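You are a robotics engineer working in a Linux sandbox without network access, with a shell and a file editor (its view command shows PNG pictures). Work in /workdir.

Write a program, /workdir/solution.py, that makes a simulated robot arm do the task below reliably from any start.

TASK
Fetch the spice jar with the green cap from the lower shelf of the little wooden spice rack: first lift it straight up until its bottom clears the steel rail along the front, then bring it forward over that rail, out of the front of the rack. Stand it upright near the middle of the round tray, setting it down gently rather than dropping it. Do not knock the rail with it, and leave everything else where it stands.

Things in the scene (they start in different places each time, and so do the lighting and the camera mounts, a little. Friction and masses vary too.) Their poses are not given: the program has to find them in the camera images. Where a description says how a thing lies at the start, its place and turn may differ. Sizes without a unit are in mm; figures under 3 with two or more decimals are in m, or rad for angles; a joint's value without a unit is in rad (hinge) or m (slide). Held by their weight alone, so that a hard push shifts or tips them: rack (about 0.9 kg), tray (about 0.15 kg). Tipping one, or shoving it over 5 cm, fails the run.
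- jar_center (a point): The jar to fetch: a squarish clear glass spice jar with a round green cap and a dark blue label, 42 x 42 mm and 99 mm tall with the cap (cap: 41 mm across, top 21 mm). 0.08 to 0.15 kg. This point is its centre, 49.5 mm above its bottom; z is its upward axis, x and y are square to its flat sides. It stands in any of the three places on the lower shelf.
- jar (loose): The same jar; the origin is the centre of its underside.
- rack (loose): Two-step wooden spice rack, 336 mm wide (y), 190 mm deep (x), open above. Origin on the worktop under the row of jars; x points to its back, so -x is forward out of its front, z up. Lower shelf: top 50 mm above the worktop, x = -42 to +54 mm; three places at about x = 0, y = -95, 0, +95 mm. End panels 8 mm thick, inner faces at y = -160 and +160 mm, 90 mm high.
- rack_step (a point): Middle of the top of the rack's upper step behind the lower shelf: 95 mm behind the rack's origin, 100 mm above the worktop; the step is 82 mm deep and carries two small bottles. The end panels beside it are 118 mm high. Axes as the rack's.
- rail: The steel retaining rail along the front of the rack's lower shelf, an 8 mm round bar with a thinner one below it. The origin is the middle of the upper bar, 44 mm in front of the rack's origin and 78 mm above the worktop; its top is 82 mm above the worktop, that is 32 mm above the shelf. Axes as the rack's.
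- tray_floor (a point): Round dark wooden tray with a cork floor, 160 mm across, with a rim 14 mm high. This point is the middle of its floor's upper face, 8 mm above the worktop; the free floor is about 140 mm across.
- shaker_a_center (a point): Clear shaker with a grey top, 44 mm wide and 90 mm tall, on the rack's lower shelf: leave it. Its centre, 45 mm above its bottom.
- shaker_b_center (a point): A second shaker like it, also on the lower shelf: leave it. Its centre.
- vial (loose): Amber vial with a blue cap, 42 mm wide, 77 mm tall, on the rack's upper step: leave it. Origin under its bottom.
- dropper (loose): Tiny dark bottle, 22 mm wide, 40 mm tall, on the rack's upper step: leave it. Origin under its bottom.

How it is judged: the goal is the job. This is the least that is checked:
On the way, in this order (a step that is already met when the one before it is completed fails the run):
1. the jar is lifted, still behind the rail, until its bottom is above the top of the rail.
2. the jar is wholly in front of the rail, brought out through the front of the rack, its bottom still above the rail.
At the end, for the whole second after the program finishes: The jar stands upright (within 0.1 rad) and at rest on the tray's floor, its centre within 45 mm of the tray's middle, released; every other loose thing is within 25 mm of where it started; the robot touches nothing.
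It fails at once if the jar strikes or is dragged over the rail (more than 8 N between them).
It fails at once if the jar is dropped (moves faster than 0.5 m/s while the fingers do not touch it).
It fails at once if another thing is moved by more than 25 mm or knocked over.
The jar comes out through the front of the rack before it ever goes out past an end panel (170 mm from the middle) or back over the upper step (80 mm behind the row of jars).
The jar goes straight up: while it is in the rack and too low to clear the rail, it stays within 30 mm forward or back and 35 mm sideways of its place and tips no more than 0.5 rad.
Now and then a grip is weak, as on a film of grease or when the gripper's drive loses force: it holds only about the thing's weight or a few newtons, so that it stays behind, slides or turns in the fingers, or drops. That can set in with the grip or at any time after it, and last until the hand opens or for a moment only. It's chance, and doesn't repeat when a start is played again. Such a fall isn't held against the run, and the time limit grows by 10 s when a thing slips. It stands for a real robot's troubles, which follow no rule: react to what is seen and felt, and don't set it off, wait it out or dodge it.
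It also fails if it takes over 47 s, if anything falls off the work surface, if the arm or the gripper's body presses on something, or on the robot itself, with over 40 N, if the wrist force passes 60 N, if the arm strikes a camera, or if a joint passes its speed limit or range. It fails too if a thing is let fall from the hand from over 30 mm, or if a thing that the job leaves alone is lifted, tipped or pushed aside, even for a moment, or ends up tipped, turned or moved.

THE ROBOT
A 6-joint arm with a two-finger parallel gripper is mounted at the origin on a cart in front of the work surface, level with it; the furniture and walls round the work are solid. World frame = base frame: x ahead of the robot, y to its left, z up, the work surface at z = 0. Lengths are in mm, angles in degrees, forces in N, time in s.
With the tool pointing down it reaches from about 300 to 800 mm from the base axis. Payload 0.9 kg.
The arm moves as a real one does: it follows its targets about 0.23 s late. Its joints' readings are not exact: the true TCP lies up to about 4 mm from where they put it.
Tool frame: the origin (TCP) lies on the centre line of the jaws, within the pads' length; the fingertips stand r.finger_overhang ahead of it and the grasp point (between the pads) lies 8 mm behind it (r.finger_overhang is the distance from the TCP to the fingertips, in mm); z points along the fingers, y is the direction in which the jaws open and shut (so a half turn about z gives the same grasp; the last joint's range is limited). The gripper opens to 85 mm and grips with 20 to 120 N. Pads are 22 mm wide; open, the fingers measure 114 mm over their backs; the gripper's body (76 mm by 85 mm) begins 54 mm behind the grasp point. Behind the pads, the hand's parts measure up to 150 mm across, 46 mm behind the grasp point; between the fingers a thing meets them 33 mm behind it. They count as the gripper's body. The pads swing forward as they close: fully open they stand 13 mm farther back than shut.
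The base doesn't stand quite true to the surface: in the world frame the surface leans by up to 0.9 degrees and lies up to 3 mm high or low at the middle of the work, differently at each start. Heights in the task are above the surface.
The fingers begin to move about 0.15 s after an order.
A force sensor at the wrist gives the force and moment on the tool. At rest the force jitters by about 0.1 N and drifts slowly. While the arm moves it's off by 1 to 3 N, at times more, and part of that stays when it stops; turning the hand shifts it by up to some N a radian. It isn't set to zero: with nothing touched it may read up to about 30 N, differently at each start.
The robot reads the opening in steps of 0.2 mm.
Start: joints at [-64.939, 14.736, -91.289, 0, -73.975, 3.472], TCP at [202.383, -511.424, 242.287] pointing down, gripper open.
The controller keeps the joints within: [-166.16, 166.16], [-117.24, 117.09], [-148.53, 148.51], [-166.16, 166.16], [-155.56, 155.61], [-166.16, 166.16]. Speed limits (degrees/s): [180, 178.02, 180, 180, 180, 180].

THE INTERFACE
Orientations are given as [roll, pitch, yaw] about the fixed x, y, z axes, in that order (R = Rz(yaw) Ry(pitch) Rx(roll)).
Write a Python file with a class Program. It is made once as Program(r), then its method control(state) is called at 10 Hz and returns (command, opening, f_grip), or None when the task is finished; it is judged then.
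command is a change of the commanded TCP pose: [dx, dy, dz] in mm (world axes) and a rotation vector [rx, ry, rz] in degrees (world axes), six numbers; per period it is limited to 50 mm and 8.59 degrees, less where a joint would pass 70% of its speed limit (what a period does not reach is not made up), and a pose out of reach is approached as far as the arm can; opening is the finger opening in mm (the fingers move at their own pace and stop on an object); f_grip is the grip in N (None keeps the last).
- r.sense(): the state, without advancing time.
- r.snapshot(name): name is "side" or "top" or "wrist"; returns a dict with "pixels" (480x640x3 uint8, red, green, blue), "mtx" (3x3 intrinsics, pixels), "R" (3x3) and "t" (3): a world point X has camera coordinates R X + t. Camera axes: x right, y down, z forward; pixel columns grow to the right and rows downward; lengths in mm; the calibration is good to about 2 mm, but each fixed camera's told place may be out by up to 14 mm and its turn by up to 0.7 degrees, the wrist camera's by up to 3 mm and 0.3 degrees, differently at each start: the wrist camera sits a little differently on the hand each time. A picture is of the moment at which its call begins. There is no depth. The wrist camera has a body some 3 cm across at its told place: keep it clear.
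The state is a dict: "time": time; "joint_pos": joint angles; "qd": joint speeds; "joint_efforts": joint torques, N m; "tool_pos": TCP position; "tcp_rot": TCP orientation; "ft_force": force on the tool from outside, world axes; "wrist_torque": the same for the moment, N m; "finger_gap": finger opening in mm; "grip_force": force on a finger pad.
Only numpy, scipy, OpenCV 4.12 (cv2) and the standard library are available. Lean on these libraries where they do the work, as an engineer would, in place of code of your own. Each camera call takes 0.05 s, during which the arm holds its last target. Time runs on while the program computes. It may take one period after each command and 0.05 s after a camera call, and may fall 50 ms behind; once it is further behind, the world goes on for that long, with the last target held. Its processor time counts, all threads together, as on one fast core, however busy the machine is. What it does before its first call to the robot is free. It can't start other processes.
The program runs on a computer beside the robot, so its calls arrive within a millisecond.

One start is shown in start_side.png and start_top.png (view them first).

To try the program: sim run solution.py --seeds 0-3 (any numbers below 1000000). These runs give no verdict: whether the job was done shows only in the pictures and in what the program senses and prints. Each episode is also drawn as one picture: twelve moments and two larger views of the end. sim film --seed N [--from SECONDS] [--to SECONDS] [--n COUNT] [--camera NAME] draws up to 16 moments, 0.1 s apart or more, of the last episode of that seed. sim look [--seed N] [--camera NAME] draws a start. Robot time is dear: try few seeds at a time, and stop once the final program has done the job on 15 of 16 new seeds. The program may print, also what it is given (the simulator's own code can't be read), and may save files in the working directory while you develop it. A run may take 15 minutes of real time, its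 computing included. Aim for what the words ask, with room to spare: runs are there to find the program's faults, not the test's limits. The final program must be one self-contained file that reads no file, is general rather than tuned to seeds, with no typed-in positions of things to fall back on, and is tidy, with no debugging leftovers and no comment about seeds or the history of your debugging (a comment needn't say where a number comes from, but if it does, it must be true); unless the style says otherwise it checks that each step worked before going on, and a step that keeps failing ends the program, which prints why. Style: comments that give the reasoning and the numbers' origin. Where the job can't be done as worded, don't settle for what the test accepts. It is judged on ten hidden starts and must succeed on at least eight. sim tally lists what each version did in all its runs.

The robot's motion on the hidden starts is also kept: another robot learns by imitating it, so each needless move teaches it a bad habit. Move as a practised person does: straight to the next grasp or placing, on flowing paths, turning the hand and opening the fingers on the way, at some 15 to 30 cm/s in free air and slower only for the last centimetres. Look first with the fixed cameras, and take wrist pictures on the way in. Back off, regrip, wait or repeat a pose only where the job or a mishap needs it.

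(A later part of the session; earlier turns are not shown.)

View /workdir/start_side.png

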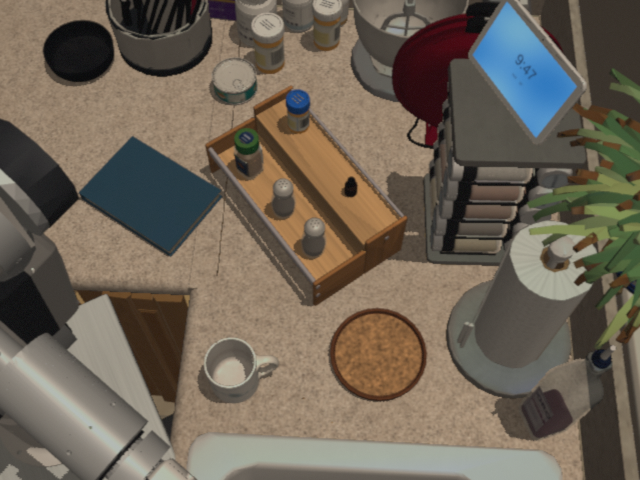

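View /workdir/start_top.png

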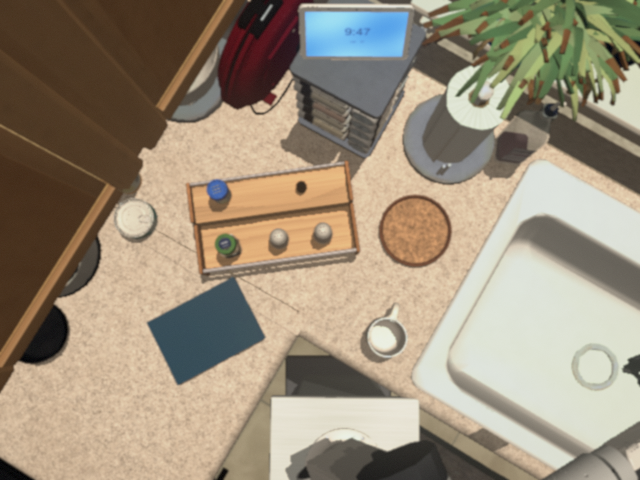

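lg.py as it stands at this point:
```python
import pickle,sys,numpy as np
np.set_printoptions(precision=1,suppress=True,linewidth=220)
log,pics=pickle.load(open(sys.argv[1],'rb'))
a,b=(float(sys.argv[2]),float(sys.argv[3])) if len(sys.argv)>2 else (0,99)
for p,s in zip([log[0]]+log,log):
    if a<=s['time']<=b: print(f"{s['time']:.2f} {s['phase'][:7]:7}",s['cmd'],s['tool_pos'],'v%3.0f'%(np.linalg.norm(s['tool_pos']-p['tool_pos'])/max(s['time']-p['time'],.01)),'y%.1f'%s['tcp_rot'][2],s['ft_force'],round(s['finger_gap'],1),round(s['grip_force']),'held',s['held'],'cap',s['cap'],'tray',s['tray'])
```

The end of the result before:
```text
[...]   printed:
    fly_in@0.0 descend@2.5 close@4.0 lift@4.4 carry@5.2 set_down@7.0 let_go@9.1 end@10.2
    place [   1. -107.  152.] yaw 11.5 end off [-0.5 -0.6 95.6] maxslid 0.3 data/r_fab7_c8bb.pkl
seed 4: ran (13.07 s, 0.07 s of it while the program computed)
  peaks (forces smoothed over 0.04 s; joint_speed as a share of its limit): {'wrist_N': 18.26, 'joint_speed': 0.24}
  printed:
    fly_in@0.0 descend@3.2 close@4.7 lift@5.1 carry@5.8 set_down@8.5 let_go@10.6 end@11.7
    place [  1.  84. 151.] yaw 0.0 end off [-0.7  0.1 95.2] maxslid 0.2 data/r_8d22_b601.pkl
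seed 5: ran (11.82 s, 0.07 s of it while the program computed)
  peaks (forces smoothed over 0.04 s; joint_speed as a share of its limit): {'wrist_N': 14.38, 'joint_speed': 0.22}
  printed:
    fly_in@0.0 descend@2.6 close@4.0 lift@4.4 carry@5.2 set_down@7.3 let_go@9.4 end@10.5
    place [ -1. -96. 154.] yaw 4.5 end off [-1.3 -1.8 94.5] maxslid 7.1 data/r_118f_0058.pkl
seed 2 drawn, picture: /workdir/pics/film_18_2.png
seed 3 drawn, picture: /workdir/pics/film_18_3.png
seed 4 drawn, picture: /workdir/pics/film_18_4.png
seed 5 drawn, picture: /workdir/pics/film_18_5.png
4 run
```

```bash
cd /workdir; python3 lg.py data/r_118f_0058.pkl; python3 lg.py data/r_fab7_c8bb.pkl 6.5 11
```

View /workdir/pics/film_18_5.png

```text
0.00 fly_in  [ 202.6 -510.5  241.7] [ 202.3 -511.1  241.7] v  0 y-68.4 [ 1.4 -7.6 -1.5] 85.4 0 held None cap [482.  57. 149.] tray [ 532. -201.    8.]
0.27 fly_in  [ 204.6 -506.5  241.6] [ 202.3 -511.1  241.7] v  0 y-68.4 [ 1.5 -7.6 -1.4] 85.4 0 held None cap [482.  57. 149.] tray [ 532. -201.    8.]
0.37 fly_in  [ 209.2 -497.   241.4] [ 202.3 -511.1  241.8] v  0 y-68.4 [ 1.3 -7.5 -1.6] 79.8 0 held None cap [482.  57. 149.] tray [ 532. -201.    8.]
0.47 fly_in  [ 216.9 -481.4  241.1] [ 202.6 -510.1  242.4] v 13 y-68.3 [ 1.1 -7.9 -1.5] 66.9 0 held None cap [482.  57. 149.] tray [ 532. -201.    8.]
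0.57 fly_in  [ 227.3 -460.3  240.6] [ 204.9 -504.8  242.1] v 57 y-67.6 [ 1.3 -8.3 -1.8] 65.9 0 held None cap [482.  57. 149.] tray [ 532. -201.    8.]
0.67 fly_in  [ 239.4 -435.8  240.1] [ 210.  -495.2  241.7] v109 y-66.4 [ 1.2 -8.2 -1.6] 65.9 0 held None cap [482.  57. 149.] tray [ 532. -201.    8.]
0.77 fly_in  [ 251.7 -410.7  239.5] [ 217.7 -480.5  241.6] v166 y-64.5 [ 1.3 -8.2 -2. ] 65.9 0 held None cap [482.  57. 149.] tray [ 532. -201.    8.]
0.87 fly_in  [ 264.1 -385.6  238.9] [ 227.6 -461.6  241.5] v213 y-62.0 [ 2.  -7.6 -2.7] 65.9 0 held None cap [482.  57. 149.] tray [ 532. -201.    8.]
0.97 fly_in  [ 276.5 -360.5  238.4] [ 238.8 -439.7  241.4] v246 y-59.2 [ 0.3 -7.3 -0.7] 65.9 0 held None cap [482.  57. 149.] tray [ 532. -201.    8.]
1.07 fly_in  [ 288.8 -335.3  237.8] [ 250.8 -416.1  241. ] v264 y-56.2 [-0.2 -7.6 -0.9] 65.9 0 held None cap [482.  57. 149.] tray [ 532. -201.    8.]
1.17 fly_in  [ 301.2 -310.2  237.2] [ 263.  -391.7  240.6] v273 y-53.1 [ 1.2 -7.7 -0.5] 65.9 0 held None cap [482.  57. 149.] tray [ 532. -201.    8.]
1.27 fly_in  [ 313.6 -285.1  236.7] [ 275.3 -367.   240.1] v277 y-49.9 [ 0.3 -6.9 -1.7] 65.9 0 held None cap [482.  57. 149.] tray [ 532. -201.    8.]
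1.37 fly_in  [ 325.9 -260.   236.1] [ 287.6 -342.   239.5] v278 y-46.6 [ 1.9 -8.  -2. ] 65.9 0 held None cap [482.  57. 149.] tray [ 532. -201.    8.]
1.47 fly_in  [ 338.3 -234.9  235.5] [ 300.  -317.1  238.9] v279 y-43.4 [ 1.6 -7.8 -1.7] 65.9 0 held None cap [482.  57. 149.] tray [ 532. -201.    8.]
1.57 fly_in  [ 350.7 -209.8  235. ] [ 312.3 -292.   238.3] v279 y-40.2 [ 1.7 -7.7 -1.9] 65.9 0 held None cap [482.  57. 149.] tray [ 532. -201.    8.]
1.67 fly_in  [ 363.  -184.6  234.4] [ 324.6 -267.   237.7] v279 y-36.9 [ 2.1 -7.1 -2.1] 65.9 0 held None cap [482.  57. 149.] tray [ 532. -201.    8.]
1.77 fly_in  [ 375.4 -159.5  233.9] [ 336.9 -242.   237.1] v279 y-33.7 [ 1.3 -8.6 -0.5] 65.9 0 held None cap [482.  57. 149.] tray [ 532. -201.    8.]
1.87 fly_in  [ 387.8 -134.4  233.3] [ 349.2 -217.   236.5] v279 y-30.5 [ 1.3 -7.6 -1.6] 65.9 0 held None cap [482.  57. 149.] tray [ 532. -201.    8.]
1.97 fly_in  [ 400.1 -109.3  232.7] [ 361.5 -192.   235.9] v279 y-27.3 [ 1.1 -8.4 -0.8] 65.9 0 held None cap [482.  57. 149.] tray [ 532. -201.    8.]
2.07 fly_in  [412.5 -84.2 232.2] [ 373.8 -167.   235.6] v278 y-24.0 [ 2.7 -7.8 -0.5] 65.9 0 held None cap [482.  57. 149.] tray [ 532. -201.    8.]
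2.17 fly_in  [424.9 -59.1 231.6] [ 384.6 -141.6  235.2] v276 y-20.8 [ 1.3 -7.5 -1. ] 65.9 0 held None cap [482.  57. 149.] tray [ 532. -201.    8.]
2.27 fly_in  [437.2 -34.  231. ] [ 396.1 -116.5  234.3] v276 y-17.6 [ 1.  -8.3 -1.3] 65.9 0 held None cap [482.  57. 149.] tray [ 532. -201.    8.]
2.37 fly_in  [449.6  -8.9 230.5] [408.4 -91.7 233.9] v277 y-14.3 [ 0.5 -8.2 -1.5] 65.9 0 held None cap [482.  57. 149.] tray [ 532. -201.    8.]
2.47 fly_in  [461.2  14.7 229.9] [420.7 -66.8 233.4] v278 y-11.1 [ 0.5 -8.6 -1.2] 65.9 0 held None cap [482.  57. 149.] tray [ 532. -201.    8.]
2.57 descend [474.7  41.3 228.8] [432.9 -41.9 233. ] v277 y-7.9 [ 2.6 -9.  -1.3] 65.9 0 held None cap [485.6  57.3 144.4] tray [ 535.6 -200.7    3.4]
2.72 descend [483.   54.6 224.8] [449.2  -7.8 232.1] v252 y-3.6 [ 1.4 -7.5 -1.3] 65.9 0 held None cap [485.4  57.  144.2] tray [ 535.6 -200.7    3.4]
2.87 descend [485.4  57.  213.7] [463.2  20.8 231.2] v212 y-0.8 [ 0.7 -7.5 -2.1] 65.9 0 held None cap [485.3  56.6 144.8] tray [ 535.6 -200.7    3.4]
3.02 descend [485.3  56.6 194.6] [474.1  41.3 228.3] v156 y-1.0 [ 2.  -7.9 -0.9] 65.9 0 held None cap [485.1  56.4 144.7] tray [ 535.6 -200.7    3.4]
3.17 descend [485.1  56.4 172.2] [480.   51.5 220.6] v 94 y-2.8 [ 1.  -8.4 -1. ] 65.9 0 held None cap [485.   56.2 144.8] tray [ 535.6 -200.7    3.4]
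3.32 descend [485.   56.3 149.8] [485.7  55.4 208.4] v 93 y-4.1 [ 1.  -8.3  0.4] 65.9 0 held None cap [484.9  56.3 144.9] tray [ 535.6 -200.7    3.4]
3.47 descend [485.   56.3 129.6] [485.7  55.8 187.2] v141 y-4.6 [ 0.2 -8.3 -1.8] 65.9 0 held None cap [485.2  56.3 145.9] tray [ 535.6 -200.7    3.4]
3.62 descend [485.1  56.3 121.2] [485.7  55.9 165.4] v146 y-4.6 [ 0.5 -7.9 -1.8] 65.9 0 held None cap [485.2  56.3 145.9] tray [ 535.6 -200.7    3.4]
3.72 descend [485.2  56.3 117.5] [485.9  56.  151. ] v144 y-4.6 [ 1.9 -7.5 -1.7] 65.9 0 held None cap [485.2  56.3 145.9] tray [ 535.6 -200.7    3.4]
3.82 descend [485.2  56.3 116.9] [485.5  55.9 137.6] v134 y-4.5 [ 1.5 -8.2 -2.4] 65.9 0 held None cap [485.2  56.3 145.9] tray [ 535.6 -200.7    3.4]
3.92 descend [485.2  56.3 116.9] [485.3  56.  128.1] v 95 y-4.3 [ 1.5 -8.2 -2.5] 65.9 0 held None cap [485.2  56.3 145.9] tray [ 535.6 -200.7    3.4]
4.02 close   [485.2  56.3 116.9] [485.3  56.  122.7] v 54 y-4.1 [ 1.8 -7.9 -1.6] 65.9 0 held None cap [485.2  56.3 145.9] tray [ 535.6 -200.7    3.4]
4.12 close   [485.2  56.3 116.9] [485.4  56.1 120.1] v 26 y-4.0 [ 1.3 -7.9 -1.4] 65.9 0 held None cap [485.2  56.3 145.9] tray [ 535.6 -200.7    3.4]
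4.22 close   [485.2  56.3 116.9] [485.5  56.1 118.9] v 12 y-3.9 [ 1.5 -8.2 -1.5] 60.3 0 held None cap [485.2  56.3 145.9] tray [ 535.6 -200.7    3.4]
4.32 close   [485.2  56.3 116.9] [485.5  56.1 118.3] v  6 y-3.8 [ 1.2 -8.2 -1.5] 45.4 0 held None cap [485.2  56.3 145.9] tray [ 535.6 -200.7    3.4]
4.42 lift    [485.2  56.3 120.2] [485.8  56.2 118.4] v  4 y-3.8 [ 0.8 -7.7 13.5] 40.4 51 held [ 0.5 -0.7 29.3] cap [486.3  55.5 147.7] tray [ 535.6 -200.7    3.4]
4.57 lift    [485.2  56.3 135.8] [485.8  56.2 118.4] v  0 y-3.8 [ 0.9 -7.7 13.2] 40.4 51 held [ 0.5 -0.7 29.3] cap [486.3  55.5 147.7] tray [ 535.6 -200.7    3.4]
4.72 lift    [485.2  56.3 158. ] [485.7  56.2 118.4] v  1 y-3.8 [ 3.  -6.7  7.4] 40.4 51 held [ 0.5 -0.7 29.2] cap [486.3  55.5 147.7] tray [ 535.6 -200.7    3.4]
4.87 lift    [485.2  56.3 173.8] [482.3  55.5 124.2] v 45 y-3.8 [ 0.3 -7.6 -3.8] 40.2 50 held [ 1.  -0.7 29.6] cap [486.3  55.5 147.7] tray [ 535.6 -200.7    3.4]
5.02 lift    [485.2  56.3 177.1] [484.7  56.  144. ] v133 y-3.8 [ 1.6 -7.2 -3.2] 40.2 50 held [ 0.7 -0.7 29.4] cap [486.3  55.5 147.7] tray [ 535.6 -200.7    3.4]
5.17 carry   [482.   56.  177.1] [485.7  56.2 162.4] v123 y-3.8 [ 2.  -8.1 -1.7] 40.2 50 held [ 0.5 -0.7 29.2] cap [486.3  55.5 147.7] tray [ 535.6 -200.7    3.4]
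5.32 carry   [464.8  54.7 177.1] [485.5  56.1 172.1] v 65 y-3.8 [ 1.8 -7.9 -2.5] 40.2 50 held [ 0.5 -0.7 29.2] cap [486.3  55.5 147.7] tray [ 535.6 -200.7    3.4]
5.47 carry   [433.6  52.2 177.1] [484.2  56.  176.4] v 30 y-3.8 [ 2.2 -7.9 -3.1] 40.2 50 held [ 0.4 -0.7 29.2] cap [486.3  55.5 147.7] tray [ 535.6 -200.7    3.4]
5.62 carry   [400.   48.8 177.1] [473.8  55.2 178.1] v 70 y-3.8 [ 2.8 -8.1 -3. ] 40.2 50 held [ 0.5 -0.7 29.2] cap [486.3  55.5 147.7] tray [ 535.6 -200.7    3.4]
5.77 carry   [376.9  36.4 177.1] [449.9  53.2 178.5] v160 y-3.8 [ 1.8 -7.6 -2. ] 40.2 50 held [ 0.7 -0.7 29.4] cap [486.3  55.5 147.7] tray [ 535.6 -200.7    3.4]
5.92 carry   [371.2   9.5 177.1] [420.9  50.3 179.4] v195 y-3.7 [ 0.8 -7.6 -1.8] 40.2 50 held [ 0.7 -0.7 29.4] cap [486.3  55.5 147.7] tray [ 535.6 -200.7    3.4]
6.07 carry   [379.6 -22.  177.1] [395.1  43.5 179.9] v178 y-3.5 [ 1.2 -7.7 -2.3] 40.2 50 held [ 0.6 -0.7 29.3] cap [486.3  55.5 147.7] tray [ 535.6 -200.7    3.4]
6.22 carry   [397.8 -49.7 177.1] [381.2  25.1 179.8] v154 y-3.4 [ 0.1 -7.4 -2.6] 40.2 50 held [ 0.4 -0.7 29.2] cap [486.3  55.5 147.7] tray [ 535.6 -200.7    3.4]
6.37 carry   [420.9 -75.2 177.1] [379.6  -1.3 179.5] v176 y-3.5 [ 1.3 -7.6 -2.9] 40.2 50 held [ 0.5 -0.7 29.2] cap [486.3  55.5 147.7] tray [ 535.6 -200.7    3.4]
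6.52 carry   [ 444.2 -100.7  177.1] [387.8 -28.6 179.4] v190 y-3.6 [ 1.1 -8.2 -3.2] 40.2 50 held [ 0.6 -0.7 29.3] cap [486.3  55.5 147.7] tray [ 535.6 -200.7    3.4]
6.67 carry   [ 467.5 -126.1  177.1] [406.  -54.8 179.7] v212 y-3.6 [ 2.1 -7.1 -2. ] 40.2 50 held [ 0.6 -0.7 29.3] cap [486.3  55.5 147.7] tray [ 535.6 -200.7    3.4]
6.82 carry   [ 490.8 -151.6  177.1] [428.  -80.4 179.9] v225 y-3.6 [ 0.7 -7.8 -3. ] 40.2 50 held [ 0.5 -0.7 29.2] cap [486.3  55.5 147.7] tray [ 535.6 -200.7    3.4]
6.97 carry   [ 513.6 -176.5  177.1] [ 451.6 -106.   180.1] v232 y-3.6 [ 1.2 -7.6 -3.6] 40.2 50 held [ 0.4 -0.7 29.2] cap [486.3  55.5 147.7] tray [ 535.6 -200.7    3.4]
7.12 carry   [ 529.7 -194.   177.1] [ 474.8 -131.5  180.3] v230 y-3.6 [ 0.2 -8.7 -2.6] 40.8 22 held [ 0.4 -0.6 29.1] cap [486.3  55.5 147.7] tray [ 538.2 -203.1    6.2]
7.27 set_dow [ 535.1 -199.9  178.5] [ 497.7 -156.5  180.3] v226 y-3.6 [ 1.9 -8.7 -2.2] 40.2 54 held [ 0.6 -0.6 22.4] cap [486.3  55.5 147.7] tray [ 538.9 -203.2    7. ]
7.42 set_dow [ 535.7 -200.4  170.9] [ 516.5 -177.6  179.9] v188 y-3.7 [ 1.3 -8.6 -2.1] 39.2 100 held [ 0.6 -0.6 22.2] cap [486.3  55.5 147.7] tray [ 539.2 -203.4    7.3]
7.57 set_dow [ 536.6 -201.1  150.8] [ 527.7 -190.7  179.8] v115 y-3.7 [ 1.5 -8.5 -2.3] 39.2 100 held [ 0.6 -0.6 22.2] cap [486.3  55.5 147.7] tray [ 539.2 -203.4    7.3]
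7.72 set_dow [ 537.2 -201.8  128.3] [ 532.1 -196.7  175.3] v 58 y-3.7 [ 1. -8. -2.] 39.2 100 held [ 0.8 -0.7 22.4] cap [486.3  55.5 147.7] tray [ 539.3 -203.5    7.2]
7.87 set_dow [ 538.  -202.4  106.5] [ 536.7 -200.1  163.4] v 88 y-3.7 [ 1.5 -8.5 -2. ] 39.2 100 held [ 0.6 -0.6 22.2] cap [486.3  55.5 147.7] tray [ 539.3 -203.4    6.9]
8.02 set_dow [ 538.6 -202.7   92.5] [ 538.  -201.6  143.6] v133 y-3.8 [ 1.9 -7.1 -2.5] 39.2 100 held [ 0.6 -0.6 22.2] cap [486.3  55.5 147.7] tray [ 539.4 -203.4    6.7]
8.17 set_dow [ 538.7 -202.8   88.7] [ 538.  -202.3  121.7] v146 y-3.8 [ 1.  -8.3 -2.5] 39.2 100 held [ 0.7 -0.6 22.3] cap [486.3  55.5 147.7] tray [ 539.5 -203.3    6.4]
8.32 set_dow [ 538.7 -202.8   87.5] [ 538.3 -202.8  104.2] v116 y-3.8 [ 1.7 -8.  -2.7] 39.2 100 held [ 0.7 -0.6 22.3] cap [486.3  55.5 147.7] tray [ 539.6 -203.2    6.1]
8.47 set_dow [ 538.7 -202.8   86.3] [ 538.5 -203.1   94.7] v 64 y-3.8 [ 1.8 -7.7 -2.7] 39.2 100 held [ 0.7 -0.6 22.3] cap [486.3  55.5 147.7] tray [ 539.6 -203.2    6.1]
8.57 set_dow [ 538.7 -202.8   85.1] [ 538.8 -203.2   91.6] v 31 y-3.8 [ 1.9 -7.5 -2.7] 39.2 100 held [ 0.7 -0.6 22.3] cap [486.3  55.5 147.7] tray [ 539.6 -203.2    6.1]
8.67 set_dow [ 538.8 -202.7   83.9] [ 538.9 -203.2   89.5] v 21 y-3.8 [ 1.8 -7.8 -2.5] 39.2 100 held [ 0.7 -0.6 22.3] cap [486.3  55.5 147.7] tray [ 539.6 -203.2    6.1]
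8.77 set_dow [ 538.8 -202.7   82.7] [ 539.  -203.2   87.8] v 17 y-3.8 [ 1.6 -7.8 -2.4] 39.2 100 held [ 0.7 -0.6 22.3] cap [486.3  55.5 147.7] tray [ 539.6 -203.2    6.1]
8.87 set_dow [ 538.8 -202.7   81.5] [ 538.9 -203.2   86.3] v 15 y-3.8 [ 1.5 -8.1 -2.3] 39.2 100 held [ 0.7 -0.6 22.3] cap [486.3  55.5 147.7] tray [ 539.6 -203.2    6.1]
8.97 set_dow [ 538.8 -202.7   80.3] [ 538.9 -203.2   85. ] v 14 y-3.8 [ 1.3 -8.1 -2.4] 39.2 100 held [ 0.7 -0.6 22.3] cap [486.3  55.5 147.7] tray [ 539.6 -203.2    6.1]
9.07 set_dow [ 538.9 -202.7   79.1] [ 538.9 -203.2   83.6] v 13 y-3.8 [ 1.3 -8.  -2.4] 39.2 100 held [ 0.7 -0.6 22.3] cap [486.3  55.5 147.7] tray [ 539.6 -203.2    6.1]
9.17 set_dow [ 538.9 -202.6   77.9] [ 538.9 -203.2   82.4] v 13 y-3.8 [ 1.4 -7.6 -1.9] 39.2 100 held [ 0.7 -0.6 22.3] cap [486.3  55.5 147.7] tray [ 539.6 -203.2    6.1]
9.27 set_dow [ 538.9 -202.6   76.7] [ 538.9 -203.2   81.2] v 12 y-3.8 [ 1.6 -7.8 -2. ] 39.2 100 held [ 0.7 -0.6 22.3] cap [486.3  55.5 147.7] tray [ 539.6 -203.2    6.1]
9.37 let_go  [ 538.9 -202.6   79.7] [ 538.9 -203.2   80.2] v  9 y-3.8 [ 0.2 -7.8  8.9] 39.2 102 held [ 0.7 -0.6 22.3] cap [486.3  55.5 147.7] tray [ 539.6 -203.2    6.1]
9.47 let_go  [ 538.9 -202.6   79.7] [ 539.  -203.3   80.2] v  1 y-3.8 [-0.8 -7.1 10.3] 39.2 102 held [ 0.7 -0.6 22.3] cap [486.3  55.5 147.7] tray [ 539.6 -203.2    6.1]
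9.57 let_go  [ 538.9 -202.6   80.8] [ 539.3 -203.3   79.8] v  4 y-3.8 [ 1.7 -8.  -0.7] 45.2 0 held [ 0.7 -0.6 22.3] cap [486.3  55.5 147.7] tray [ 539.6 -203.2    6.1]
9.67 let_go  [ 538.9 -202.6   86.7] [ 539.2 -203.3   79.6] v  2 y-3.8 [ 1.6 -8.  -0.9] 59.9 0 held [ 0.7 -0.6 22.3] cap [486.3  55.5 147.7] tray [ 539.6 -203.2    6.1]
9.77 let_go  [ 538.9 -202.6   98.6] [ 539.2 -203.3   79.7] v  0 y-3.8 [ 1.5 -7.9 -1. ] 65.9 0 held [ 0.7 -0.6 22.3] cap [486.3  55.5 147.7] tray [ 539.6 -203.2    6.1]
9.87 let_go  [ 538.9 -202.6  113.5] [ 537.6 -202.7   79.9] v 18 y-3.8 [ 1.4 -7.8 -1.6] 65.9 0 held [ 0.7 -0.6 22.3] cap [486.3  55.5 147.7] tray [ 539.6 -203.2    6.1]
9.97 let_go  [ 538.9 -202.6  128.2] [ 535.9 -202.1   84.8] v 53 y-3.8 [ 0.9 -7.8 -2.6] 65.9 0 held [ 0.7 -0.6 22.3] cap [486.3  55.5 147.7] tray [ 539.6 -203.2    6.1]
10.07 let_go  [ 538.9 -202.6  139.2] [ 537.2 -202.5   96.8] v121 y-3.8 [ 1.4 -8.2 -1.2] 65.9 0 held [ 0.7 -0.6 22.3] cap [486.3  55.5 147.7] tray [ 539.6 -203.2    6.1]
10.17 let_go  [ 538.9 -202.6  144.1] [ 538.5 -202.9  111.1] v143 y-3.8 [ 1.2 -7.9 -1. ] 65.9 0 held [ 0.7 -0.6 22.3] cap [486.3  55.5 147.7] tray [ 539.6 -203.2    6.1]
10.27 let_go  [ 538.9 -202.6  144.7] [ 539.1 -203.1  124.3] v132 y-3.8 [ 1.3 -8.4 -1.9] 65.9 0 held [ 0.7 -0.6 22.3] cap [486.3  55.5 147.7] tray [ 539.6 -203.2    6.1]
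10.37 let_go  [ 538.9 -202.6  144.7] [ 539.3 -203.2  134.1] v 99 y-3.8 [ 1.  -8.1 -1. ] 65.9 0 held [ 0.7 -0.6 22.3] cap [486.3  55.5 147.7] tray [ 539.6 -203.2    6.1]
10.47 end     [ 538.9 -202.6  144.7] [ 539.2 -203.1  139.8] v 57 y-3.8 [ 1.5 -7.3 -1.4] 65.9 0 held [ 0.7 -0.6 22.3] cap [ 538.3 -205.   100.6] tray [ 539.6 -203.2    6.1]
6.53 carry   [ 469.3 -121.   179. ] [405.7 -54.6 181.8] v197 y0.2 [ 1.2  0.1 -1.5] 40.4 50 held [ 0.5 -0.  29.3] cap [490.   42.5 148.2] tray [ 511.4 -158.2    5.2]
6.67 carry   [ 493.3 -142.5  179. ] [427.2 -78.9 182. ] v216 y0.2 [ 2.3  1.  -1.1] 40.4 50 held [ 0.4 -0.  29.2] cap [490.   42.5 148.2] tray [ 511.4 -158.2    5.2]
6.83 carry   [ 507.7 -155.3  179. ] [ 452.1 -102.4  182.2] v228 y0.2 [ 2.3 -0.1 -1.7] 40.4 50 held [ 0.3 -0.  29.2] cap [490.   42.5 148.2] tray [ 511.2 -157.3    9.9]
6.97 set_dow [ 510.9 -158.2  176.9] [ 476.1 -124.5  182.1] v218 y0.2 [ 3.4  0.2 -0.9] 40.4 50 held [ 0.3 -0.  29.2] cap [490.   42.5 148.2] tray [ 511.5 -157.7    9.8]
7.12 set_dow [ 511.  -158.2  165.6] [ 494.7 -141.8  181.5] v169 y0.2 [ 3.9 -0.4 -1.9] 40.4 50 held [ 0.4 -0.  29.3] cap [490.   42.5 148.2] tray [ 511.7 -158.     9.8]
7.28 set_dow [ 511.1 -158.3  145.1] [ 504.8 -151.7  179.5] v 95 y0.2 [ 3.1 -0.4 -0.8] 40.4 50 held [ 0.4 -0.  29.2] cap [490.   42.5 148.2] tray [ 511.4 -158.1    9.5]
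7.42 set_dow [ 510.9 -158.2  122.3] [ 508.2 -155.8  171.9] v 62 y0.1 [ 2.4  0.4 -1.2] 40.4 50 held [ 0.6 -0.  29.4] cap [490.   42.5 148.2] tray [ 511.5 -158.1    9.4]
7.58 set_dow [ 511.  -158.1  100.7] [ 512.7 -158.1  158.9] v 93 y0.1 [ 3.3 -0.3 -0.5] 40.4 50 held [ 0.2  0.  29.1] cap [490.   42.5 148.2] tray [ 511.4 -158.     9. ]
7.72 set_dow [ 511.2 -158.1   87.2] [ 511.9 -158.4  137.5] v143 y0.1 [ 2.7 -0.8 -0.7] 40.4 50 held [ 0.4 -0.  29.2] cap [490.   42.5 148.2] tray [ 511.6 -158.     9. ]
7.88 set_dow [ 511.2 -158.    83.8] [ 511.5 -158.5  115.9] v144 y0.1 [ 2.7 -0.7 -0.5] 40.4 50 held [ 0.5 -0.  29.3] cap [490.   42.5 148.2] tray [ 511.7 -157.9    8.9]
8.03 set_dow [ 511.2 -158.    82.6] [ 511.2 -158.4   98.8] v114 y0.1 [ 2.4 -0.  -0.6] 40.4 50 held [ 0.6 -0.  29.4] cap [490.   42.5 148.2] tray [ 511.8 -157.9    9. ]
8.18 set_dow [ 511.2 -158.    81.4] [ 511.2 -158.4   89.6] v 61 y0.1 [ 3.  -0.5 -1.4] 40.4 50 held [ 0.6 -0.  29.4] cap [490.   42.5 148.2] tray [ 511.8 -157.9    9. ]
8.28 set_dow [ 511.2 -158.    80.2] [ 511.4 -158.5   86.6] v 30 y0.1 [ 2.6  0.2 -0.9] 40.4 50 held [ 0.6 -0.  29.4] cap [490.   42.5 148.2] tray [ 511.8 -157.9    9. ]
8.38 set_dow [ 511.2 -158.    79. ] [ 511.5 -158.5   84.6] v 20 y0.1 [ 2.9 -0.3 -0.8] 40.4 50 held [ 0.6 -0.  29.4] cap [490.   42.5 148.2] tray [ 511.8 -157.9    9. ]
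8.47 set_dow [ 511.2 -158.    77.8] [ 511.4 -158.5   82.9] v 17 y0.1 [ 2.7 -0.2 -0.8] 40.4 50 held [ 0.6 -0.  29.4] cap [490.   42.5 148.2] tray [ 511.8 -157.9    9. ]
8.57 set_dow [ 511.2 -158.    76.6] [ 511.4 -158.5   81.5] v 15 y0.1 [ 3.1  0.  -1.2] 40.4 50 held [ 0.6 -0.  29.4] cap [490.   42.5 148.2] tray [ 511.8 -157.9    9. ]
8.68 set_dow [ 511.2 -158.    75.4] [ 511.3 -158.5   80.1] v 14 y0.1 [ 2.9  0.2 -0.9] 40.4 50 held [ 0.6 -0.  29.4] cap [490.   42.5 148.2] tray [ 511.8 -157.9    9. ]
8.78 set_dow [ 511.2 -157.9   74.2] [ 511.3 -158.5   78.8] v 13 y0.1 [ 2.7  0.4 -1. ] 40.4 50 held [ 0.6 -0.  29.4] cap [490.   42.5 148.2] tray [ 511.8 -157.9    9. ]
8.88 set_dow [ 511.2 -157.9   73. ] [ 511.3 -158.4   77.5] v 13 y0.1 [ 2.6 -0.1 -1. ] 40.4 50 held [ 0.6 -0.  29.4] cap [490.   42.5 148.2] tray [ 511.8 -157.9    9. ]
8.97 set_dow [ 511.2 -157.9   71.8] [ 511.3 -158.4   76.3] v 12 y0.1 [3.2 0.3 1.3] 40.4 51 held [ 0.6 -0.  29.4] cap [490.   42.5 148.2] tray [ 511.8 -157.9    9. ]
9.07 let_go  [ 511.2 -157.9   75.8] [ 511.4 -158.5   76.3] v  1 y0.1 [ 0.4  2.2 14.3] 40.4 52 held [ 0.6 -0.  29.4] cap [490.   42.5 148.2] tray [ 511.8 -157.9    9. ]
9.18 let_go  [ 511.2 -157.9   75.8] [ 511.5 -158.5   76.2] v  1 y0.1 [-1.1  2.8 21.7] 40.4 53 held [ 0.6 -0.  29.4] cap [490.   42.5 148.2] tray [ 511.8 -157.9    9. ]
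9.28 let_go  [ 511.2 -157.9   76.8] [ 511.8 -158.6   75.7] v  6 y0.1 [ 3.2 -0.3  0.8] 46.2 0 held [ 0.6 -0.  29.4] cap [490.   42.5 148.2] tray [ 511.8 -157.9    9. ]
9.38 let_go  [ 511.2 -157.9   82.7] [ 511.7 -158.5   75.4] v  3 y0.1 [2.7 0.1 0. ] 60.8 0 held [ 0.6 -0.  29.4] cap [490.   42.5 148.2] tray [ 511.8 -157.9    9. ]
9.47 let_go  [ 511.2 -157.9   94.6] [ 511.6 -158.5   75.4] v  1 y0.1 [ 2.9 -0.2  0.2] 65.9 0 held [ 0.6 -0.  29.4] cap [490.   42.5 148.2] tray [ 511.8 -157.9    9. ]
9.57 let_go  [ 511.2 -157.9  109.5] [ 509.6 -158.    75.8] v 21 y0.1 [ 3.  -0.3 -0.1] 65.9 0 held [ 0.6 -0.  29.4] cap [490.   42.5 148.2] tray [ 511.8 -157.9    9. ]
9.68 let_go  [ 511.2 -157.9  124.2] [ 508.  -157.7   81.2] v 57 y0.1 [ 2.3 -0.4 -0.4] 65.9 0 held [ 0.6 -0.  29.4] cap [490.   42.5 148.2] tray [ 511.8 -157.9    9. ]
9.78 let_go  [ 511.2 -157.9  135.2] [ 509.4 -158.    93.2] v120 y0.1 [2.7 0.2 0. ] 65.9 0 held [ 0.6 -0.  29.4] cap [490.   42.5 148.2] tray [ 511.8 -157.9    9. ]
9.88 let_go  [ 511.2 -157.9  140.1] [ 510.8 -158.3  107.3] v141 y0.1 [ 3.  -0.4  0.2] 65.9 0 held [ 0.6 -0.  29.4] cap [490.   42.5 148.2] tray [ 511.8 -157.9    9. ]
9.97 let_go  [ 511.2 -157.9  140.8] [ 511.4 -158.5  120.3] v131 y0.1 [ 2.9 -0.3 -0.3] 65.9 0 held [ 0.6 -0.  29.4] cap [490.   42.5 148.2] tray [ 511.8 -157.9    9. ]
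10.07 let_go  [ 511.2 -157.9  140.8] [ 511.7 -158.5  130.2] v 98 y0.1 [3.2 0.6 0.1] 65.9 0 held [ 0.6 -0.  29.4] cap [490.   42.5 148.2] tray [ 511.8 -157.9    9. ]
10.18 end     [ 511.2 -157.9  140.8] [ 511.6 -158.5  135.9] v 57 y0.1 [ 2.7 -0.2  0.4] 65.9 0 held [ 0.6 -0.  29.4] cap [ 511.3 -158.5  104.6] tray [ 511.8 -157.9    9. ]
```

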